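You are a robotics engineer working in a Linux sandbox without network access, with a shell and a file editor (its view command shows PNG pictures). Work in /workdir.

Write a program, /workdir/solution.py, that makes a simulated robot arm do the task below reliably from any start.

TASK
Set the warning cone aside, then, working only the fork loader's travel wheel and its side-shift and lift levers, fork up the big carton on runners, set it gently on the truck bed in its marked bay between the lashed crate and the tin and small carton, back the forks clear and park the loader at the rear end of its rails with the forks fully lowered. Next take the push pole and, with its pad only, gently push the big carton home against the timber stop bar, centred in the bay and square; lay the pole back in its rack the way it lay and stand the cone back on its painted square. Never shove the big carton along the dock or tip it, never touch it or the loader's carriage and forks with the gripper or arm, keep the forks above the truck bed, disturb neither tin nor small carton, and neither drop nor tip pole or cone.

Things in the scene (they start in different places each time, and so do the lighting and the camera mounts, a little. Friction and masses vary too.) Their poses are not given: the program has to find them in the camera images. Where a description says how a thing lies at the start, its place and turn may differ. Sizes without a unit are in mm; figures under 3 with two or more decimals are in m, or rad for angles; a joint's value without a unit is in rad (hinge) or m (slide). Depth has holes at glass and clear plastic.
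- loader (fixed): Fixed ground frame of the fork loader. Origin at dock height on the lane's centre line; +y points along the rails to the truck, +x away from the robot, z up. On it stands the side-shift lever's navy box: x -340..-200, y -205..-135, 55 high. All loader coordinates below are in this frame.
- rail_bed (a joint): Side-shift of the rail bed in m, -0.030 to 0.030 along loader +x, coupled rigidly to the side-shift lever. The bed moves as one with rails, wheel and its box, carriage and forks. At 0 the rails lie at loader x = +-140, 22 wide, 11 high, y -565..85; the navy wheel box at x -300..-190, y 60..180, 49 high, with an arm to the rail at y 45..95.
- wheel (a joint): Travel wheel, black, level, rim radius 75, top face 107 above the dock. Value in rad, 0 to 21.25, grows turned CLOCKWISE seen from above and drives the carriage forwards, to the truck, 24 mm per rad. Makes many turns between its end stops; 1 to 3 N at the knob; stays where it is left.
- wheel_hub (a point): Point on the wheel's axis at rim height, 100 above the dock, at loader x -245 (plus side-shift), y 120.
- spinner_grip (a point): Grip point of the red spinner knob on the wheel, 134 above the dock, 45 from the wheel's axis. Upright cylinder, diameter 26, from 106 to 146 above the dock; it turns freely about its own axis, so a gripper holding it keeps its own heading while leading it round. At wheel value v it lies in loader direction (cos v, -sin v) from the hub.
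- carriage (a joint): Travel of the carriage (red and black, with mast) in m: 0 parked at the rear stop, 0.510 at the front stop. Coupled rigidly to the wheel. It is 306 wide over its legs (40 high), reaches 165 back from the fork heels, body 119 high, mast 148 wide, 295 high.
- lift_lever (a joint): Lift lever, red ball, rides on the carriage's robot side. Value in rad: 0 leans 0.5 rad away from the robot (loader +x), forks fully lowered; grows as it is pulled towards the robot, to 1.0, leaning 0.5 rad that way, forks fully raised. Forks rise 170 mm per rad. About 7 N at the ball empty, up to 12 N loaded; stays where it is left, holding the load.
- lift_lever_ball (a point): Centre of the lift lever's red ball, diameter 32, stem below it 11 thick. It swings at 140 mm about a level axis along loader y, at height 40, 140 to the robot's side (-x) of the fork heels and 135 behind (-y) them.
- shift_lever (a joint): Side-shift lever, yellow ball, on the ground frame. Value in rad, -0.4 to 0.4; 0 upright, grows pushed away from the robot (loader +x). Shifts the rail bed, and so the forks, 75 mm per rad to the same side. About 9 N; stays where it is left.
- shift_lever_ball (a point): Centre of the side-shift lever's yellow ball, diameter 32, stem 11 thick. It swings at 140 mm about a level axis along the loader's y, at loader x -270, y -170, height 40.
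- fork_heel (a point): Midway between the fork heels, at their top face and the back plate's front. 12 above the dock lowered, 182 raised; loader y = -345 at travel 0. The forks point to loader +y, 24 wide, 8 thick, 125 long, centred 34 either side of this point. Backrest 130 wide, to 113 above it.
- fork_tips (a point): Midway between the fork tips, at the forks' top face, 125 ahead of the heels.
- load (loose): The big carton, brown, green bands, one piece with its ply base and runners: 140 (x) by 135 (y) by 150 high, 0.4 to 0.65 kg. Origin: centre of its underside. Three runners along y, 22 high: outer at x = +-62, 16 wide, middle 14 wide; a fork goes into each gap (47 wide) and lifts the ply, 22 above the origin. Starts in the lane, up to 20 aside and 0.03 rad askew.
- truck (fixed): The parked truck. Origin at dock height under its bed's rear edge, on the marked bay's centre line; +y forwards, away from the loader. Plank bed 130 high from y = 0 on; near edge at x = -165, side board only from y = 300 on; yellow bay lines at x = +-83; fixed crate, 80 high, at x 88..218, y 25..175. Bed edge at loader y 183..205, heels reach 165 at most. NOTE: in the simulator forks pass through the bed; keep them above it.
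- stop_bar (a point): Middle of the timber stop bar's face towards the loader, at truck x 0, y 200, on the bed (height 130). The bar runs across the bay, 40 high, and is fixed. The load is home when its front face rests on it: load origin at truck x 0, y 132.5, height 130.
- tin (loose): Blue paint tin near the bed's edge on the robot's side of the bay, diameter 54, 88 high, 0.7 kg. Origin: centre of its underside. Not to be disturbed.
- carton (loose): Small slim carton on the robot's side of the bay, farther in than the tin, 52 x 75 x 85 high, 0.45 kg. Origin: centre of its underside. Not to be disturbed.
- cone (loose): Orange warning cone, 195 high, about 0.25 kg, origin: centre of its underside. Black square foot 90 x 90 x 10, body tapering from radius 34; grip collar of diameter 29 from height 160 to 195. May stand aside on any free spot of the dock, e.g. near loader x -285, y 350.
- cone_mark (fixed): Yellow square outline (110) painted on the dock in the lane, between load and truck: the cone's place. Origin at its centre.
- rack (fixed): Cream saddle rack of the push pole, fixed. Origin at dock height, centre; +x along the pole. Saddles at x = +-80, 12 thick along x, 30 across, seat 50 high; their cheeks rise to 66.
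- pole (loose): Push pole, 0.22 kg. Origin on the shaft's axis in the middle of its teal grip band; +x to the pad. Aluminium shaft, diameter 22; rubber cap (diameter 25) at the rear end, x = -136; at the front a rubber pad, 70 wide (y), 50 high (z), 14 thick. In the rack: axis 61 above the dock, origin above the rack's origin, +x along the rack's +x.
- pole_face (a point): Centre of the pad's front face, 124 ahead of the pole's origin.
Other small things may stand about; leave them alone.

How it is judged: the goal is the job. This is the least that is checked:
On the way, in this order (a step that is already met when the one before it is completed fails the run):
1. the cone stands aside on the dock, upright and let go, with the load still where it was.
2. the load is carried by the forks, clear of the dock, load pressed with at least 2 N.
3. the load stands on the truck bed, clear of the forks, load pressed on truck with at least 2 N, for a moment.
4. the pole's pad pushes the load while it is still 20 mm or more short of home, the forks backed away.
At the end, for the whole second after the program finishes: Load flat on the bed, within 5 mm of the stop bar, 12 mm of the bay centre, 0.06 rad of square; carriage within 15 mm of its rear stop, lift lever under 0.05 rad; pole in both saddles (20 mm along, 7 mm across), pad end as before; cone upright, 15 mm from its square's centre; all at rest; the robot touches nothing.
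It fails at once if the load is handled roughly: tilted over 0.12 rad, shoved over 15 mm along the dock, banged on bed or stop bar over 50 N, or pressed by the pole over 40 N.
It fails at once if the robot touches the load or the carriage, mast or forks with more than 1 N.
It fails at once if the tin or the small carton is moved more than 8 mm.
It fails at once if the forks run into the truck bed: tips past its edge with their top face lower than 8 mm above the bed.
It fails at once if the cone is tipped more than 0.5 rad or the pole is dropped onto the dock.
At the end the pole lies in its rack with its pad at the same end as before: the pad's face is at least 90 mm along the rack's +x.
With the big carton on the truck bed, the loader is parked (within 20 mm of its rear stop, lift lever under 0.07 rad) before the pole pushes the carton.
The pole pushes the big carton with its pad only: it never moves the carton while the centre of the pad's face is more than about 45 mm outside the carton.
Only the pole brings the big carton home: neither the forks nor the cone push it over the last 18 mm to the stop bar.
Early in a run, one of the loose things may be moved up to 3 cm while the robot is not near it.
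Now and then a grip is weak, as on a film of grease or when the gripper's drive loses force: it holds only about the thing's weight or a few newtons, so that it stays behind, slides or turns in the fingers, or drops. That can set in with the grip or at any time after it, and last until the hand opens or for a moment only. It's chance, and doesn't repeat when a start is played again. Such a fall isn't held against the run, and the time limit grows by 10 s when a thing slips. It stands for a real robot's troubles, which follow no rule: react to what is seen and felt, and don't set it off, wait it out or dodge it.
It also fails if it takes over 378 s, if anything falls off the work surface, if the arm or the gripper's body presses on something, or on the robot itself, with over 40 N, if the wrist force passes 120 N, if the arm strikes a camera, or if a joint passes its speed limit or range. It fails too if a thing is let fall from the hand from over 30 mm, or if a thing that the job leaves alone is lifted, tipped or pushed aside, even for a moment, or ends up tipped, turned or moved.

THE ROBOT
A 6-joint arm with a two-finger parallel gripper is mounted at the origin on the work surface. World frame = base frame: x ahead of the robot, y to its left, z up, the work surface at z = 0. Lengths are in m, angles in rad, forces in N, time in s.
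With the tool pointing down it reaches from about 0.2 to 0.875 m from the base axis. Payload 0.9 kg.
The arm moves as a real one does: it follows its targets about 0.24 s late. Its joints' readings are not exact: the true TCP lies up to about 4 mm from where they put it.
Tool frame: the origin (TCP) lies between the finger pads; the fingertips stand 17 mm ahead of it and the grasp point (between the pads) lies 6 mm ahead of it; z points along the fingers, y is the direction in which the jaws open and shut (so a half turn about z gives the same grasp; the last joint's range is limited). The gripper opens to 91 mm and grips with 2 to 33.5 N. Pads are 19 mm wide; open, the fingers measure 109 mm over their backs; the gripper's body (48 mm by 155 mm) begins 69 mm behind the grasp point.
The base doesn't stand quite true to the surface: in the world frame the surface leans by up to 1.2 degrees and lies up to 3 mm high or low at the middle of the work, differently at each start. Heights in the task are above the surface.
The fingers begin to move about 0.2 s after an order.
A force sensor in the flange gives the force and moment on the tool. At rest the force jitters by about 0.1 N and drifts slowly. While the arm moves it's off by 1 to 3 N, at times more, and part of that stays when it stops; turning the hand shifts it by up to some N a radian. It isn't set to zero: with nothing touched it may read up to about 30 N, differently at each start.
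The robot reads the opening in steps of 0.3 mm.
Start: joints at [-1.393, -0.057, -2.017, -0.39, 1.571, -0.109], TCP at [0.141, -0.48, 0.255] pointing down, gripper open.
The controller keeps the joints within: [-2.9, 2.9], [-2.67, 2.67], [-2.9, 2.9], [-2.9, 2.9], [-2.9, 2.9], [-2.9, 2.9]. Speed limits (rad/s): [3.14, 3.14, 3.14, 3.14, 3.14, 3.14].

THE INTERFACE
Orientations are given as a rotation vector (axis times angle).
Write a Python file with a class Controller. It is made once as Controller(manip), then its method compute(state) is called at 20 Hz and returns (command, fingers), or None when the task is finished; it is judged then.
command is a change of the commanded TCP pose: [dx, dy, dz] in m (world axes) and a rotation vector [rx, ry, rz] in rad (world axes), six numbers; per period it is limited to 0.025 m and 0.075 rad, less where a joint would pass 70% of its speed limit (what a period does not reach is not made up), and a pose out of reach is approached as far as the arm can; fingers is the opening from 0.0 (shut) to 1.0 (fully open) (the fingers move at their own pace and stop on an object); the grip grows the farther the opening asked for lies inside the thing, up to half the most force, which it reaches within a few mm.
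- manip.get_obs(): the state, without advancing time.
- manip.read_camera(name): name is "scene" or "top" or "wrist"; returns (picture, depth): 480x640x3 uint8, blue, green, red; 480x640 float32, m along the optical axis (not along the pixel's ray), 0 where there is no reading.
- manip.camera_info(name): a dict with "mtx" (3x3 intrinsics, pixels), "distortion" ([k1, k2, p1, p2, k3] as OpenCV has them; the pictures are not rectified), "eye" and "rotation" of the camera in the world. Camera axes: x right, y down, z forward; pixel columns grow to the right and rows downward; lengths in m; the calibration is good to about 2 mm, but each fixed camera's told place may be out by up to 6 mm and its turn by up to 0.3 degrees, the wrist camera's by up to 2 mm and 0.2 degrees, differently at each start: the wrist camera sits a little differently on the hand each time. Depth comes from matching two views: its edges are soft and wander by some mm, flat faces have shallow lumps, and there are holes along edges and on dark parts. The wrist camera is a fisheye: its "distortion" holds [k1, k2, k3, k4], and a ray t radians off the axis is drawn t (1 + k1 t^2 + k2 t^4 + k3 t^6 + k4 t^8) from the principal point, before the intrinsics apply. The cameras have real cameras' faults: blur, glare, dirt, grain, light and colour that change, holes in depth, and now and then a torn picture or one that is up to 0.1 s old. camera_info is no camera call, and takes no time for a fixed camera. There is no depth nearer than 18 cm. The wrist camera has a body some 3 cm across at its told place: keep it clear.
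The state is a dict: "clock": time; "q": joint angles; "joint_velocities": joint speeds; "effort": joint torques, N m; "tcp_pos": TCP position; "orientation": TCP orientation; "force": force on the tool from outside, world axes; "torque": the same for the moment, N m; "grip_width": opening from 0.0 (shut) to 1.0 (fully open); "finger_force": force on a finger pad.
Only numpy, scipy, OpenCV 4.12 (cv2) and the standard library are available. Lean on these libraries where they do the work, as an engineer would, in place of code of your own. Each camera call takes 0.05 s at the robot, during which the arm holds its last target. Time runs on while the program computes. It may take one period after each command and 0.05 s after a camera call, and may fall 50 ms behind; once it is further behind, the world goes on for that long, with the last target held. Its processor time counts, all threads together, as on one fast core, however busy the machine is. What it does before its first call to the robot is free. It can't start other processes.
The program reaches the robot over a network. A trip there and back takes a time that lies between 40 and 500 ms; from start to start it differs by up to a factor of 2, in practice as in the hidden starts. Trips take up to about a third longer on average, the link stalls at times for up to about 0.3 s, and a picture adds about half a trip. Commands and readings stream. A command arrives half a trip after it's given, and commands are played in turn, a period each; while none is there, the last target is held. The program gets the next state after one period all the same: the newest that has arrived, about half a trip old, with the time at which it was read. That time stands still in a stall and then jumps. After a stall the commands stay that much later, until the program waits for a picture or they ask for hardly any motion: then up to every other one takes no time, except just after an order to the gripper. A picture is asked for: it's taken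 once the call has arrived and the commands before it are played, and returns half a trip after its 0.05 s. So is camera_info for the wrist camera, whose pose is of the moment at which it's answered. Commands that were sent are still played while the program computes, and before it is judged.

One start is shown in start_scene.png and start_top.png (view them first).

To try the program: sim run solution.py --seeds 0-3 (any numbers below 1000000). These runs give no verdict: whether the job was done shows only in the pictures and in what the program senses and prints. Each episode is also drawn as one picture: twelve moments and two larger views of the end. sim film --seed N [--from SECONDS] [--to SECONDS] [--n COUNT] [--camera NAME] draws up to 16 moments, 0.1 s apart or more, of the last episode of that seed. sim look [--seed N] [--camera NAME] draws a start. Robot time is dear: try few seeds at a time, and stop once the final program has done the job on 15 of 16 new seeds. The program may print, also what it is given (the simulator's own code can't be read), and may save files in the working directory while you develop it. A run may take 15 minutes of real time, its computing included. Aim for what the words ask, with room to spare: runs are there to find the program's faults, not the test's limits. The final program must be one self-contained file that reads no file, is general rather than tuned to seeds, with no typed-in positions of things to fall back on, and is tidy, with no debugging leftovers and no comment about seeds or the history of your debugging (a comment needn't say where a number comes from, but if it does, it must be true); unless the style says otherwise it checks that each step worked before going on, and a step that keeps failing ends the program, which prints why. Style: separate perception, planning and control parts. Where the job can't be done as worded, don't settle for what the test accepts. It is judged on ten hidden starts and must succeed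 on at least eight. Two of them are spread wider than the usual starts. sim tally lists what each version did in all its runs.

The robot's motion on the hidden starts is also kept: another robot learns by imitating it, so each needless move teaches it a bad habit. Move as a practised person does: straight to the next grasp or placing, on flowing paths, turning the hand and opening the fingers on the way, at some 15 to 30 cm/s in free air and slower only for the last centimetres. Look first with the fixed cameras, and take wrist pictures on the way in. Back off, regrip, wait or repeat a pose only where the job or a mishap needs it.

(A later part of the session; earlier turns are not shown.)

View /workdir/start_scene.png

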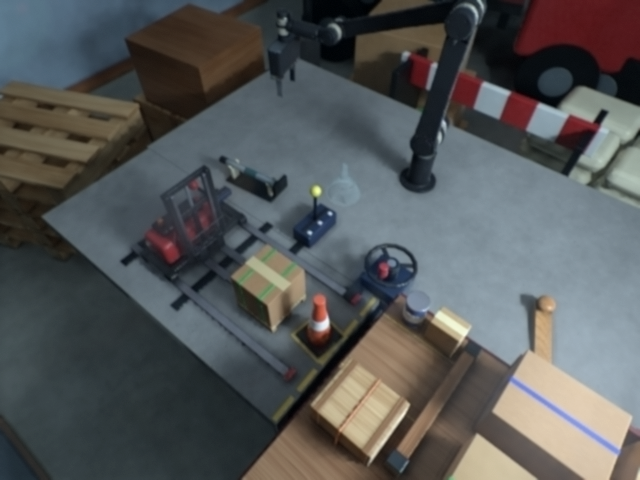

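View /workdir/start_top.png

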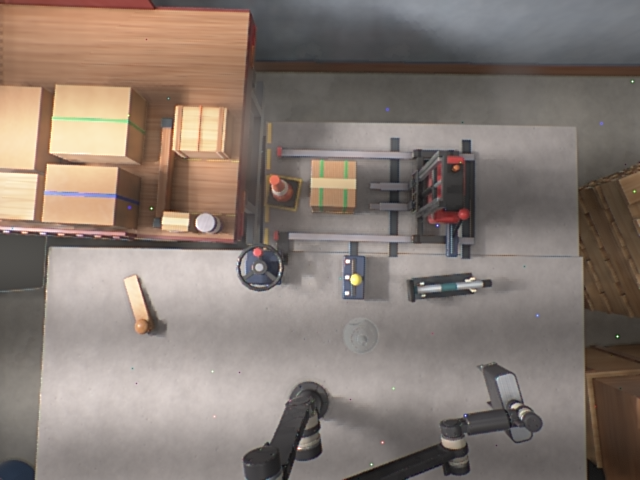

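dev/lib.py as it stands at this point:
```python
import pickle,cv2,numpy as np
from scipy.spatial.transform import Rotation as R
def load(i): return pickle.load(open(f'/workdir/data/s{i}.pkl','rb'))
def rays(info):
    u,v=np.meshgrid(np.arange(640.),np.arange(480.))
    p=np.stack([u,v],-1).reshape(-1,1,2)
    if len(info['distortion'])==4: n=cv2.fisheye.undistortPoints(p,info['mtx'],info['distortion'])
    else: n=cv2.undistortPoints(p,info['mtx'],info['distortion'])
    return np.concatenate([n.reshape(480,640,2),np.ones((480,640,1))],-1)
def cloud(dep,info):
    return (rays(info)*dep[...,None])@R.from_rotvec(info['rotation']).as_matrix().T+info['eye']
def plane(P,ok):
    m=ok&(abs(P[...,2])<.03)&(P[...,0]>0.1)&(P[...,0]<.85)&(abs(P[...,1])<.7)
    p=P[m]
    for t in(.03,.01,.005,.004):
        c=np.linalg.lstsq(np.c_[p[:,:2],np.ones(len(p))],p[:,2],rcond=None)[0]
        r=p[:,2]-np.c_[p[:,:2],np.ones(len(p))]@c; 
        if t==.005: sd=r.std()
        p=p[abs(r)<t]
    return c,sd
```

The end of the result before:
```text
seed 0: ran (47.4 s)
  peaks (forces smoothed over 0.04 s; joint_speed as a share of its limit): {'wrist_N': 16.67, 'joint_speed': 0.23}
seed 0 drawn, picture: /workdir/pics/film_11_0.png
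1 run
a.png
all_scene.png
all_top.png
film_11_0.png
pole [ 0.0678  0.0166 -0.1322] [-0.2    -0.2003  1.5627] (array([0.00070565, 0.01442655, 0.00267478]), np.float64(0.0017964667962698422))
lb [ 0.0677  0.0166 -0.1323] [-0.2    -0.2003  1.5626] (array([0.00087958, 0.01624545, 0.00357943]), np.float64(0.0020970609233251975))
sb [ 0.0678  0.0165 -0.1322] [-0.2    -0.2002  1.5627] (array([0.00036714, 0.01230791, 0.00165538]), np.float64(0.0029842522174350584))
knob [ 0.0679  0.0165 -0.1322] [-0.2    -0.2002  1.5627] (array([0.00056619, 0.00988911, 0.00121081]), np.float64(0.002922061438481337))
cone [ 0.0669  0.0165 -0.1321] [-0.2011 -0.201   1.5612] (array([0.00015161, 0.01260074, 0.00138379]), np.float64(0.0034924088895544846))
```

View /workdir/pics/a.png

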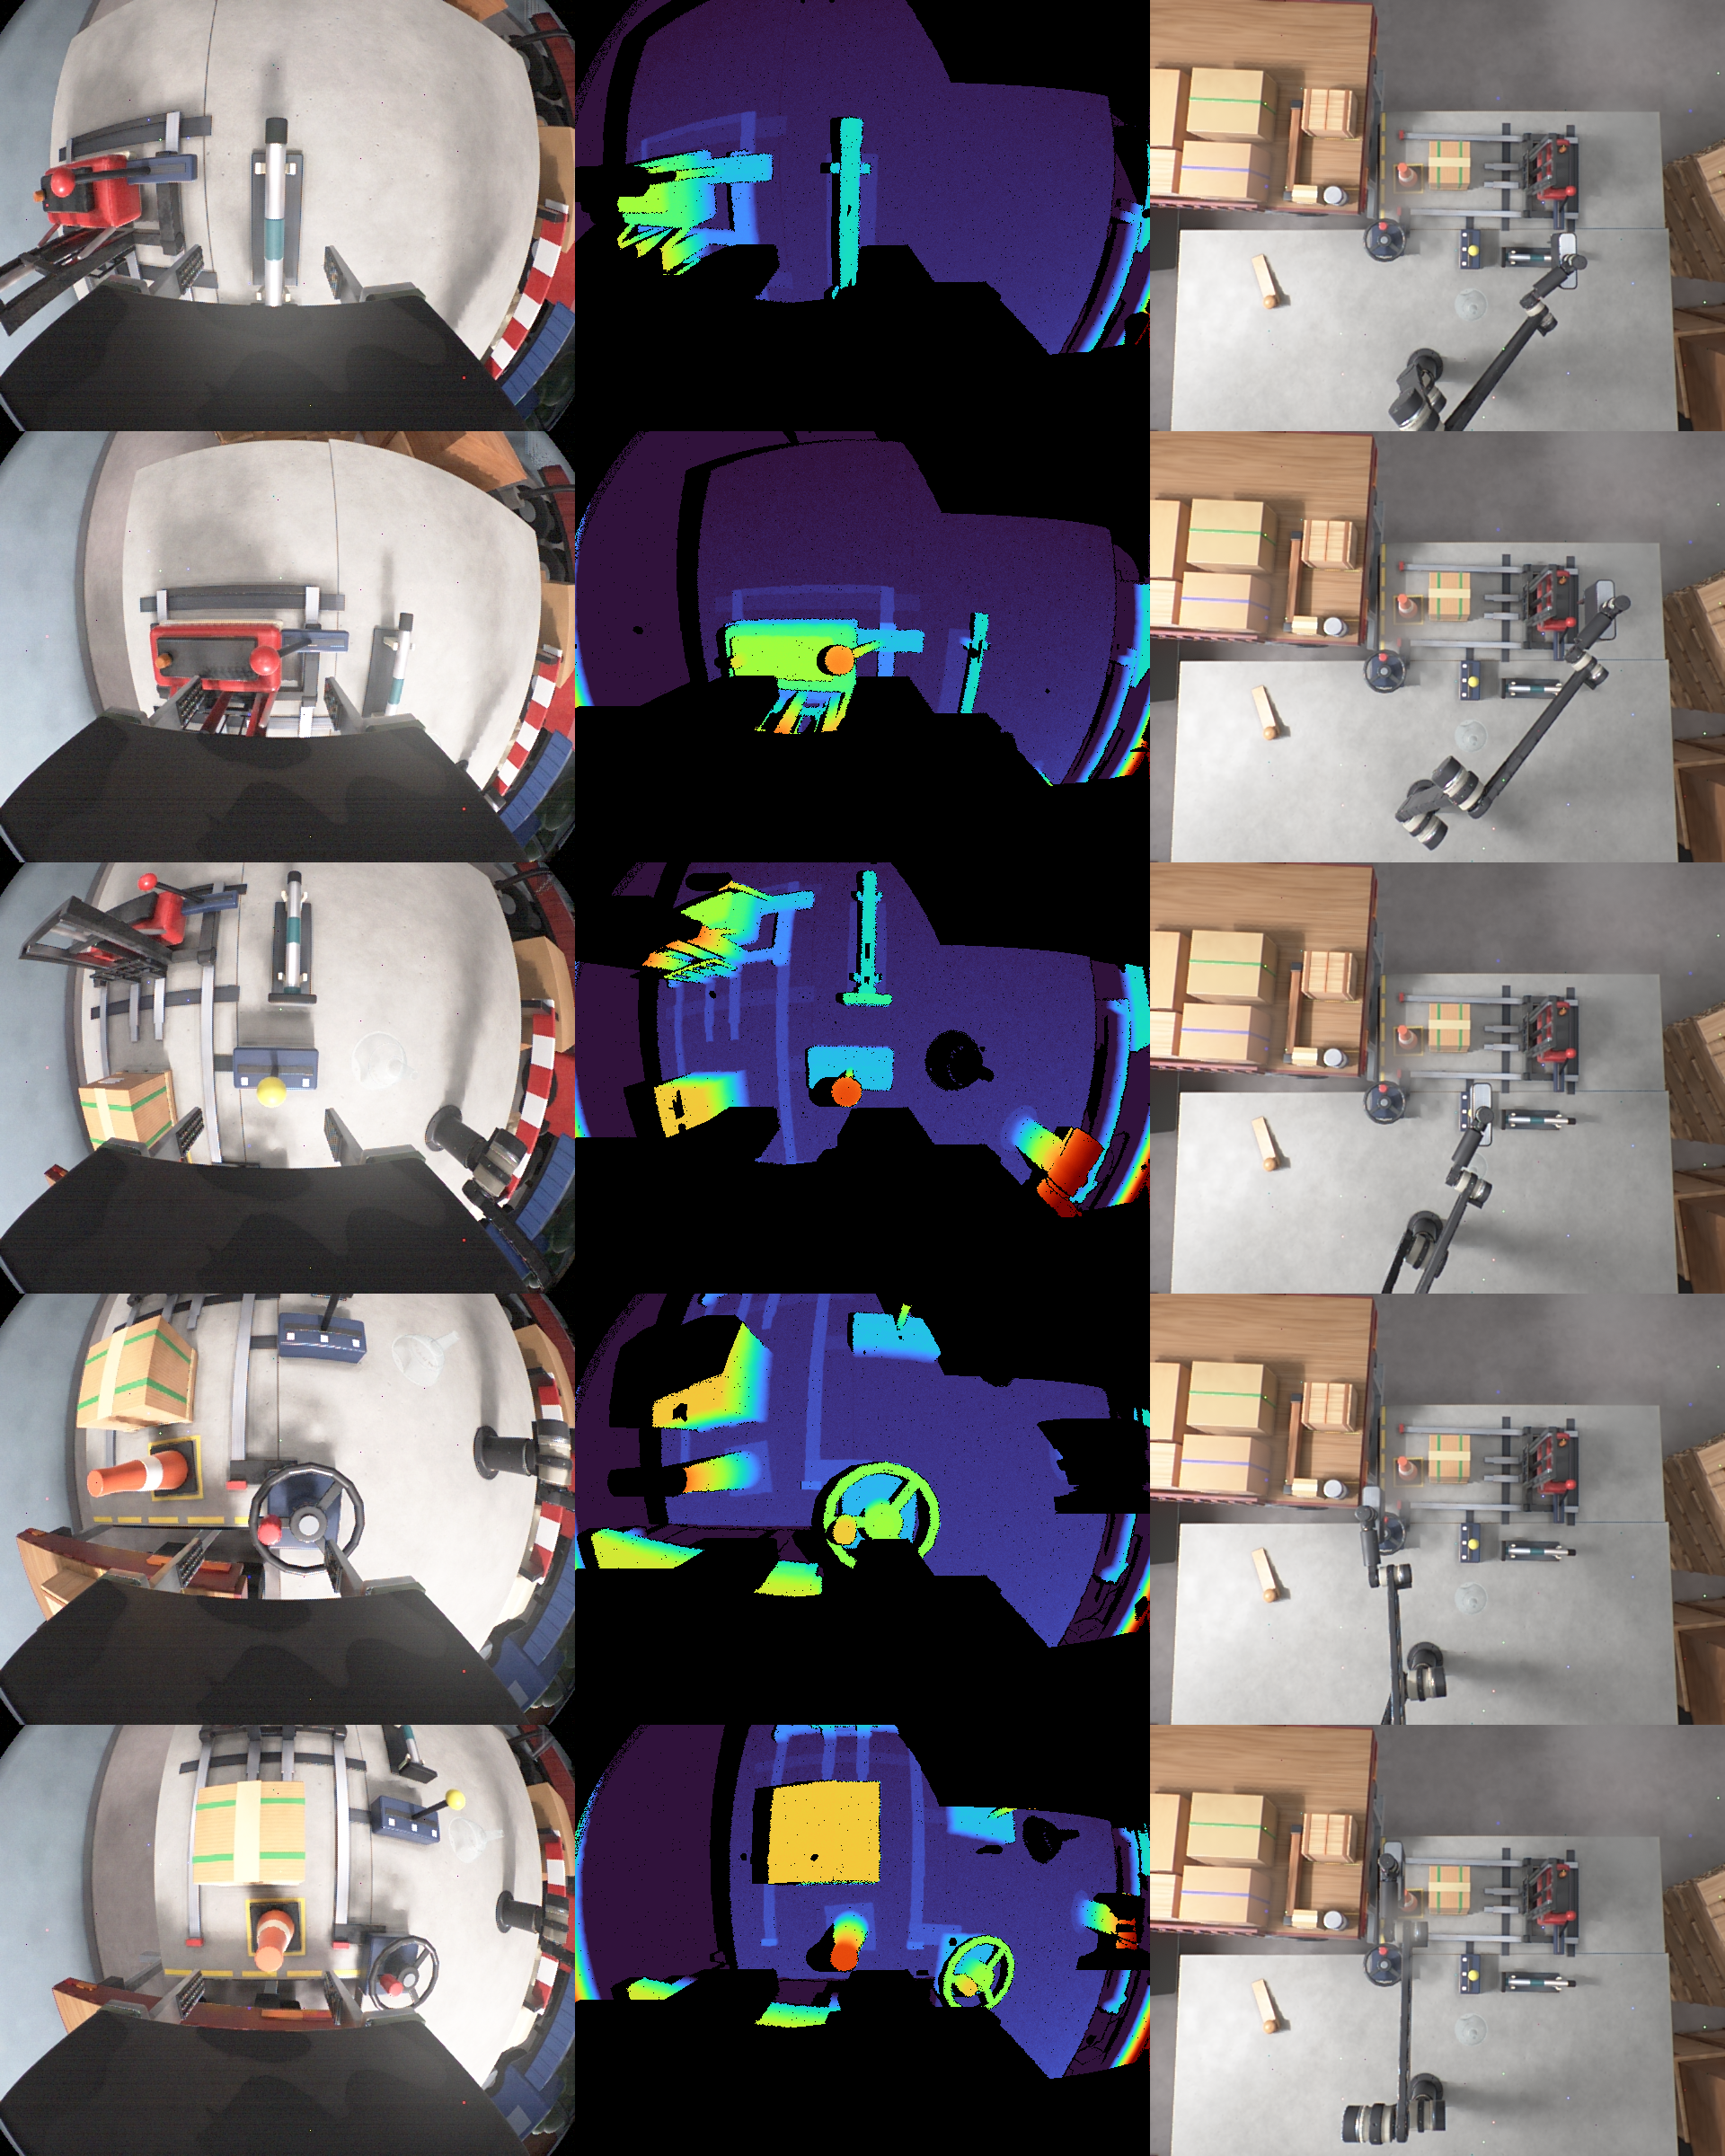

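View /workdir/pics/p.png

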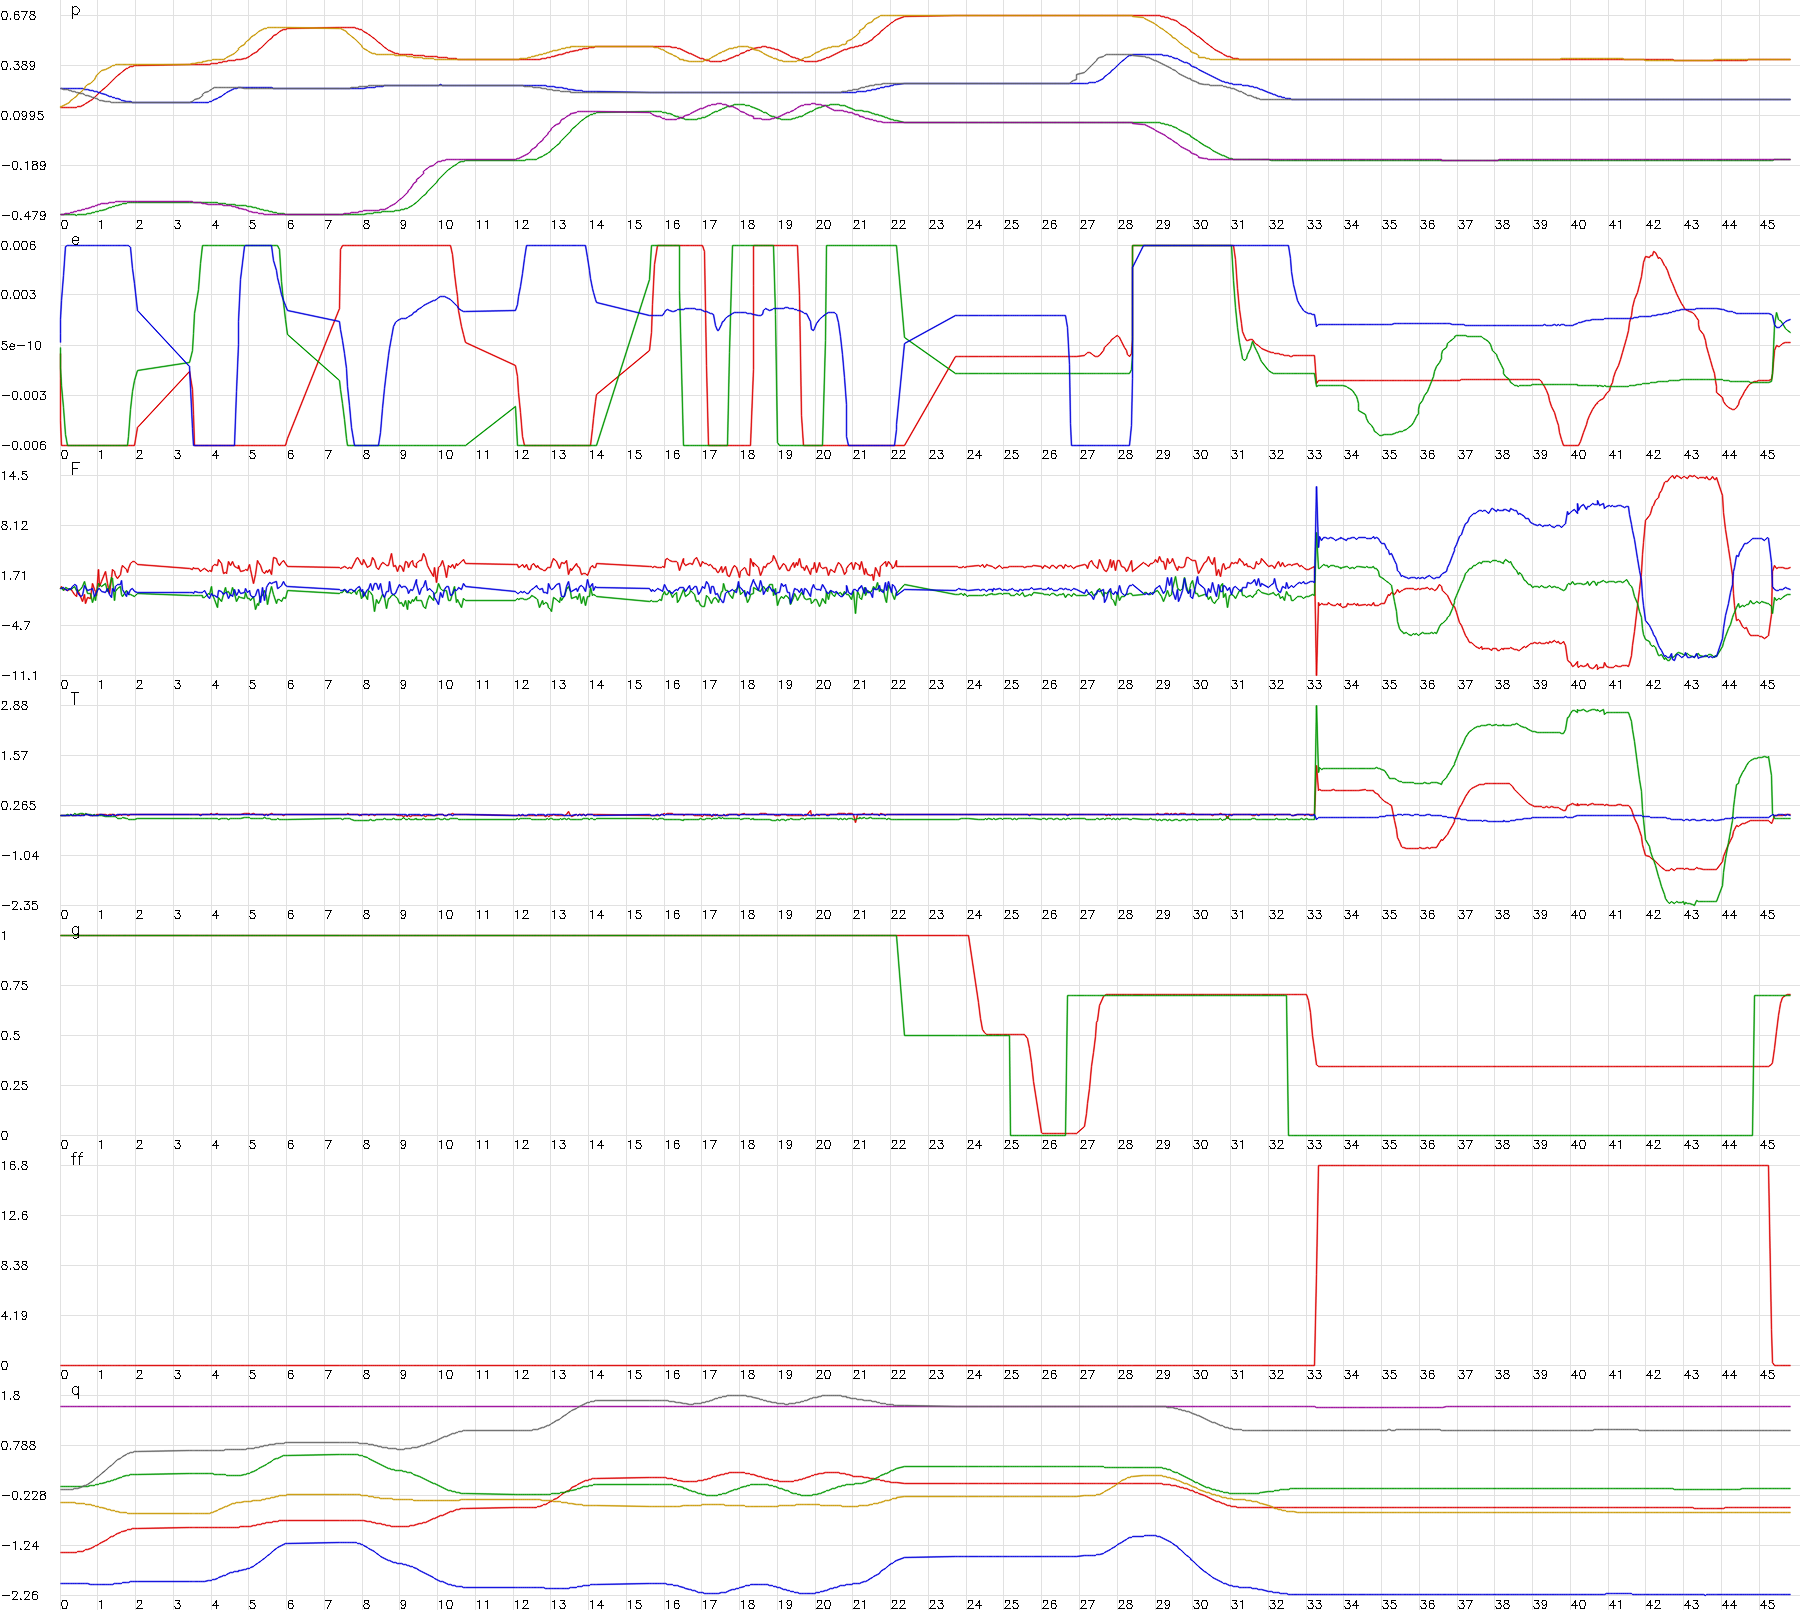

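```bash
cd /workdir; cat > dev/v5.py <<'E'
from lib import *
log,pics=pickle.load(open('data/ex.pkl','rb'))
L={k:np.array([l[k] for l in log]) for k in log[0]}
m=(L['clock']>17)&(L['clock']<20.3);p=L['tcp_pos'][m,:2];c=np.linalg.lstsq(np.c_[2*p,np.ones(len(p))],(p**2).sum(1),rcond=None)[0];print('r',np.sqrt(c[2]+c[0]**2+c[1]**2))
print(np.c_[L['clock'],L['tcp_pos'],L['cmd']][:12].round(4))
def ortho(img,info,c,h,x0,x1,y0,y1,res):
    X,Y=np.meshgrid(x1-res*np.arange(round((x1-x0)/res)),y1-res*np.arange(round((y1-y0)/res)),indexing='ij')
    n=np.array([-c[0],-c[1],1]);P=np.stack([X,Y,c[0]*X+c[1]*Y+c[2]],-1)+h*n
    Pc=(P-info['eye'])@R.from_rotvec(info['rotation']).as_matrix()
    f=cv2.fisheye.projectPoints if len(info['distortion'])==4 else cv2.projectPoints
    uv=f(Pc.reshape(-1,1,3),np.zeros(3),np.zeros(3),info['mtx'],info['distortion'])[0].reshape(X.shape+(2,)).astype('f4')
    return cv2.remap(img,uv,None,cv2.INTER_CUBIC)
rows=[]
for n,cam,h,b,res in(('pole','wrist',.066,(.34,.45,-.6,-.25),.00025),('pole','wrist',.004,(.34,.45,-.6,-.25),.00025),('sb','wrist',.061,(.34,.45,-.6,-.25),.00025)):
    (im,dep),info=pics[n][cam];c,_=plane(cloud(dep,info),dep>0);rows.append(ortho(im,info,c,h,*b,res))
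(im,dep),info=pics['pole']['top'];c,_=plane(cloud(dep,info),dep>0)
rows.append(np.hstack([ortho(im,info,c,h,.5,1.,.15,.5,.0005) for h in(.13,.21)]))
cv2.imwrite('pics/a.png',np.vstack(rows))
P=np.vstack([cloud(pics[n][c][0][1],pics[n][c][1])[pics[n][c][0][1]>0] for n,c in(('pole','top'),('pole','scene'))])
P=P[(P[:,0]>.47)&(P[:,0]<.85)&(P[:,1]<-.3)&(P[:,1]>-.6)]
for z in np.arange(.04,.31,.02):
    q=P[abs(P[:,2]-z)<.01];print(round(z,2),len(q),np.percentile(q[:,:2],[1,99],axis=0).T.round(3).ravel())
E
python3 dev/v5.py
```

View /workdir/pics/a.png

View /workdir/pics/film_11_0.png

```text
r 0.04303794288328193
[[ 0.      0.1421 -0.4779  0.2537  0.1426 -0.4778  0.2536]
 [ 0.      0.1421 -0.4779  0.2537  0.1441 -0.4773  0.2531]
 [ 0.      0.1421 -0.4779  0.2537  0.1466 -0.4765  0.2522]
 [ 0.0333  0.1421 -0.4779  0.2537  0.1501 -0.4755  0.2511]
 [ 0.0833  0.1421 -0.4779  0.2537  0.1545 -0.4742  0.2496]
 [ 0.1583  0.1421 -0.4779  0.2537  0.1599 -0.4725  0.2478]
 [ 0.2     0.1421 -0.4779  0.2537  0.1661 -0.4707  0.2457]
 [ 0.25    0.1421 -0.4779  0.2537  0.1731 -0.4685  0.2434]
 [ 0.2667  0.1421 -0.4779  0.2537  0.1809 -0.4662  0.2408]
 [ 0.3417  0.142  -0.4782  0.254   0.1893 -0.4636  0.238 ]
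 [ 0.375   0.142  -0.4784  0.2541  0.1985 -0.4609  0.2349]
 [ 0.425   0.1431 -0.4785  0.2544  0.2081 -0.4579  0.2317]]
0.04 2017 [ 0.489  0.832 -0.528 -0.341]
0.06 1093 [ 0.485  0.81  -0.512 -0.34 ]
0.08 778 [ 0.548  0.799 -0.509 -0.343]
0.1 1246 [ 0.579  0.791 -0.498 -0.35 ]
0.12 1179 [ 0.585  0.767 -0.49  -0.348]
0.14 367 [ 0.583  0.76  -0.49  -0.363]
0.16 285 [ 0.584  0.752 -0.488 -0.363]
0.18 369 [ 0.596  0.751 -0.48  -0.363]
0.2 426 [ 0.605  0.757 -0.413 -0.363]
0.22 209 [ 0.598  0.77  -0.418 -0.364]
0.24 190 [ 0.472  0.754 -0.425 -0.364]
0.26 204 [ 0.598  0.765 -0.411 -0.364]
0.28 310 [ 0.6    0.76  -0.407 -0.365]
0.3 502 [ 0.608  0.753 -0.391 -0.365]
```

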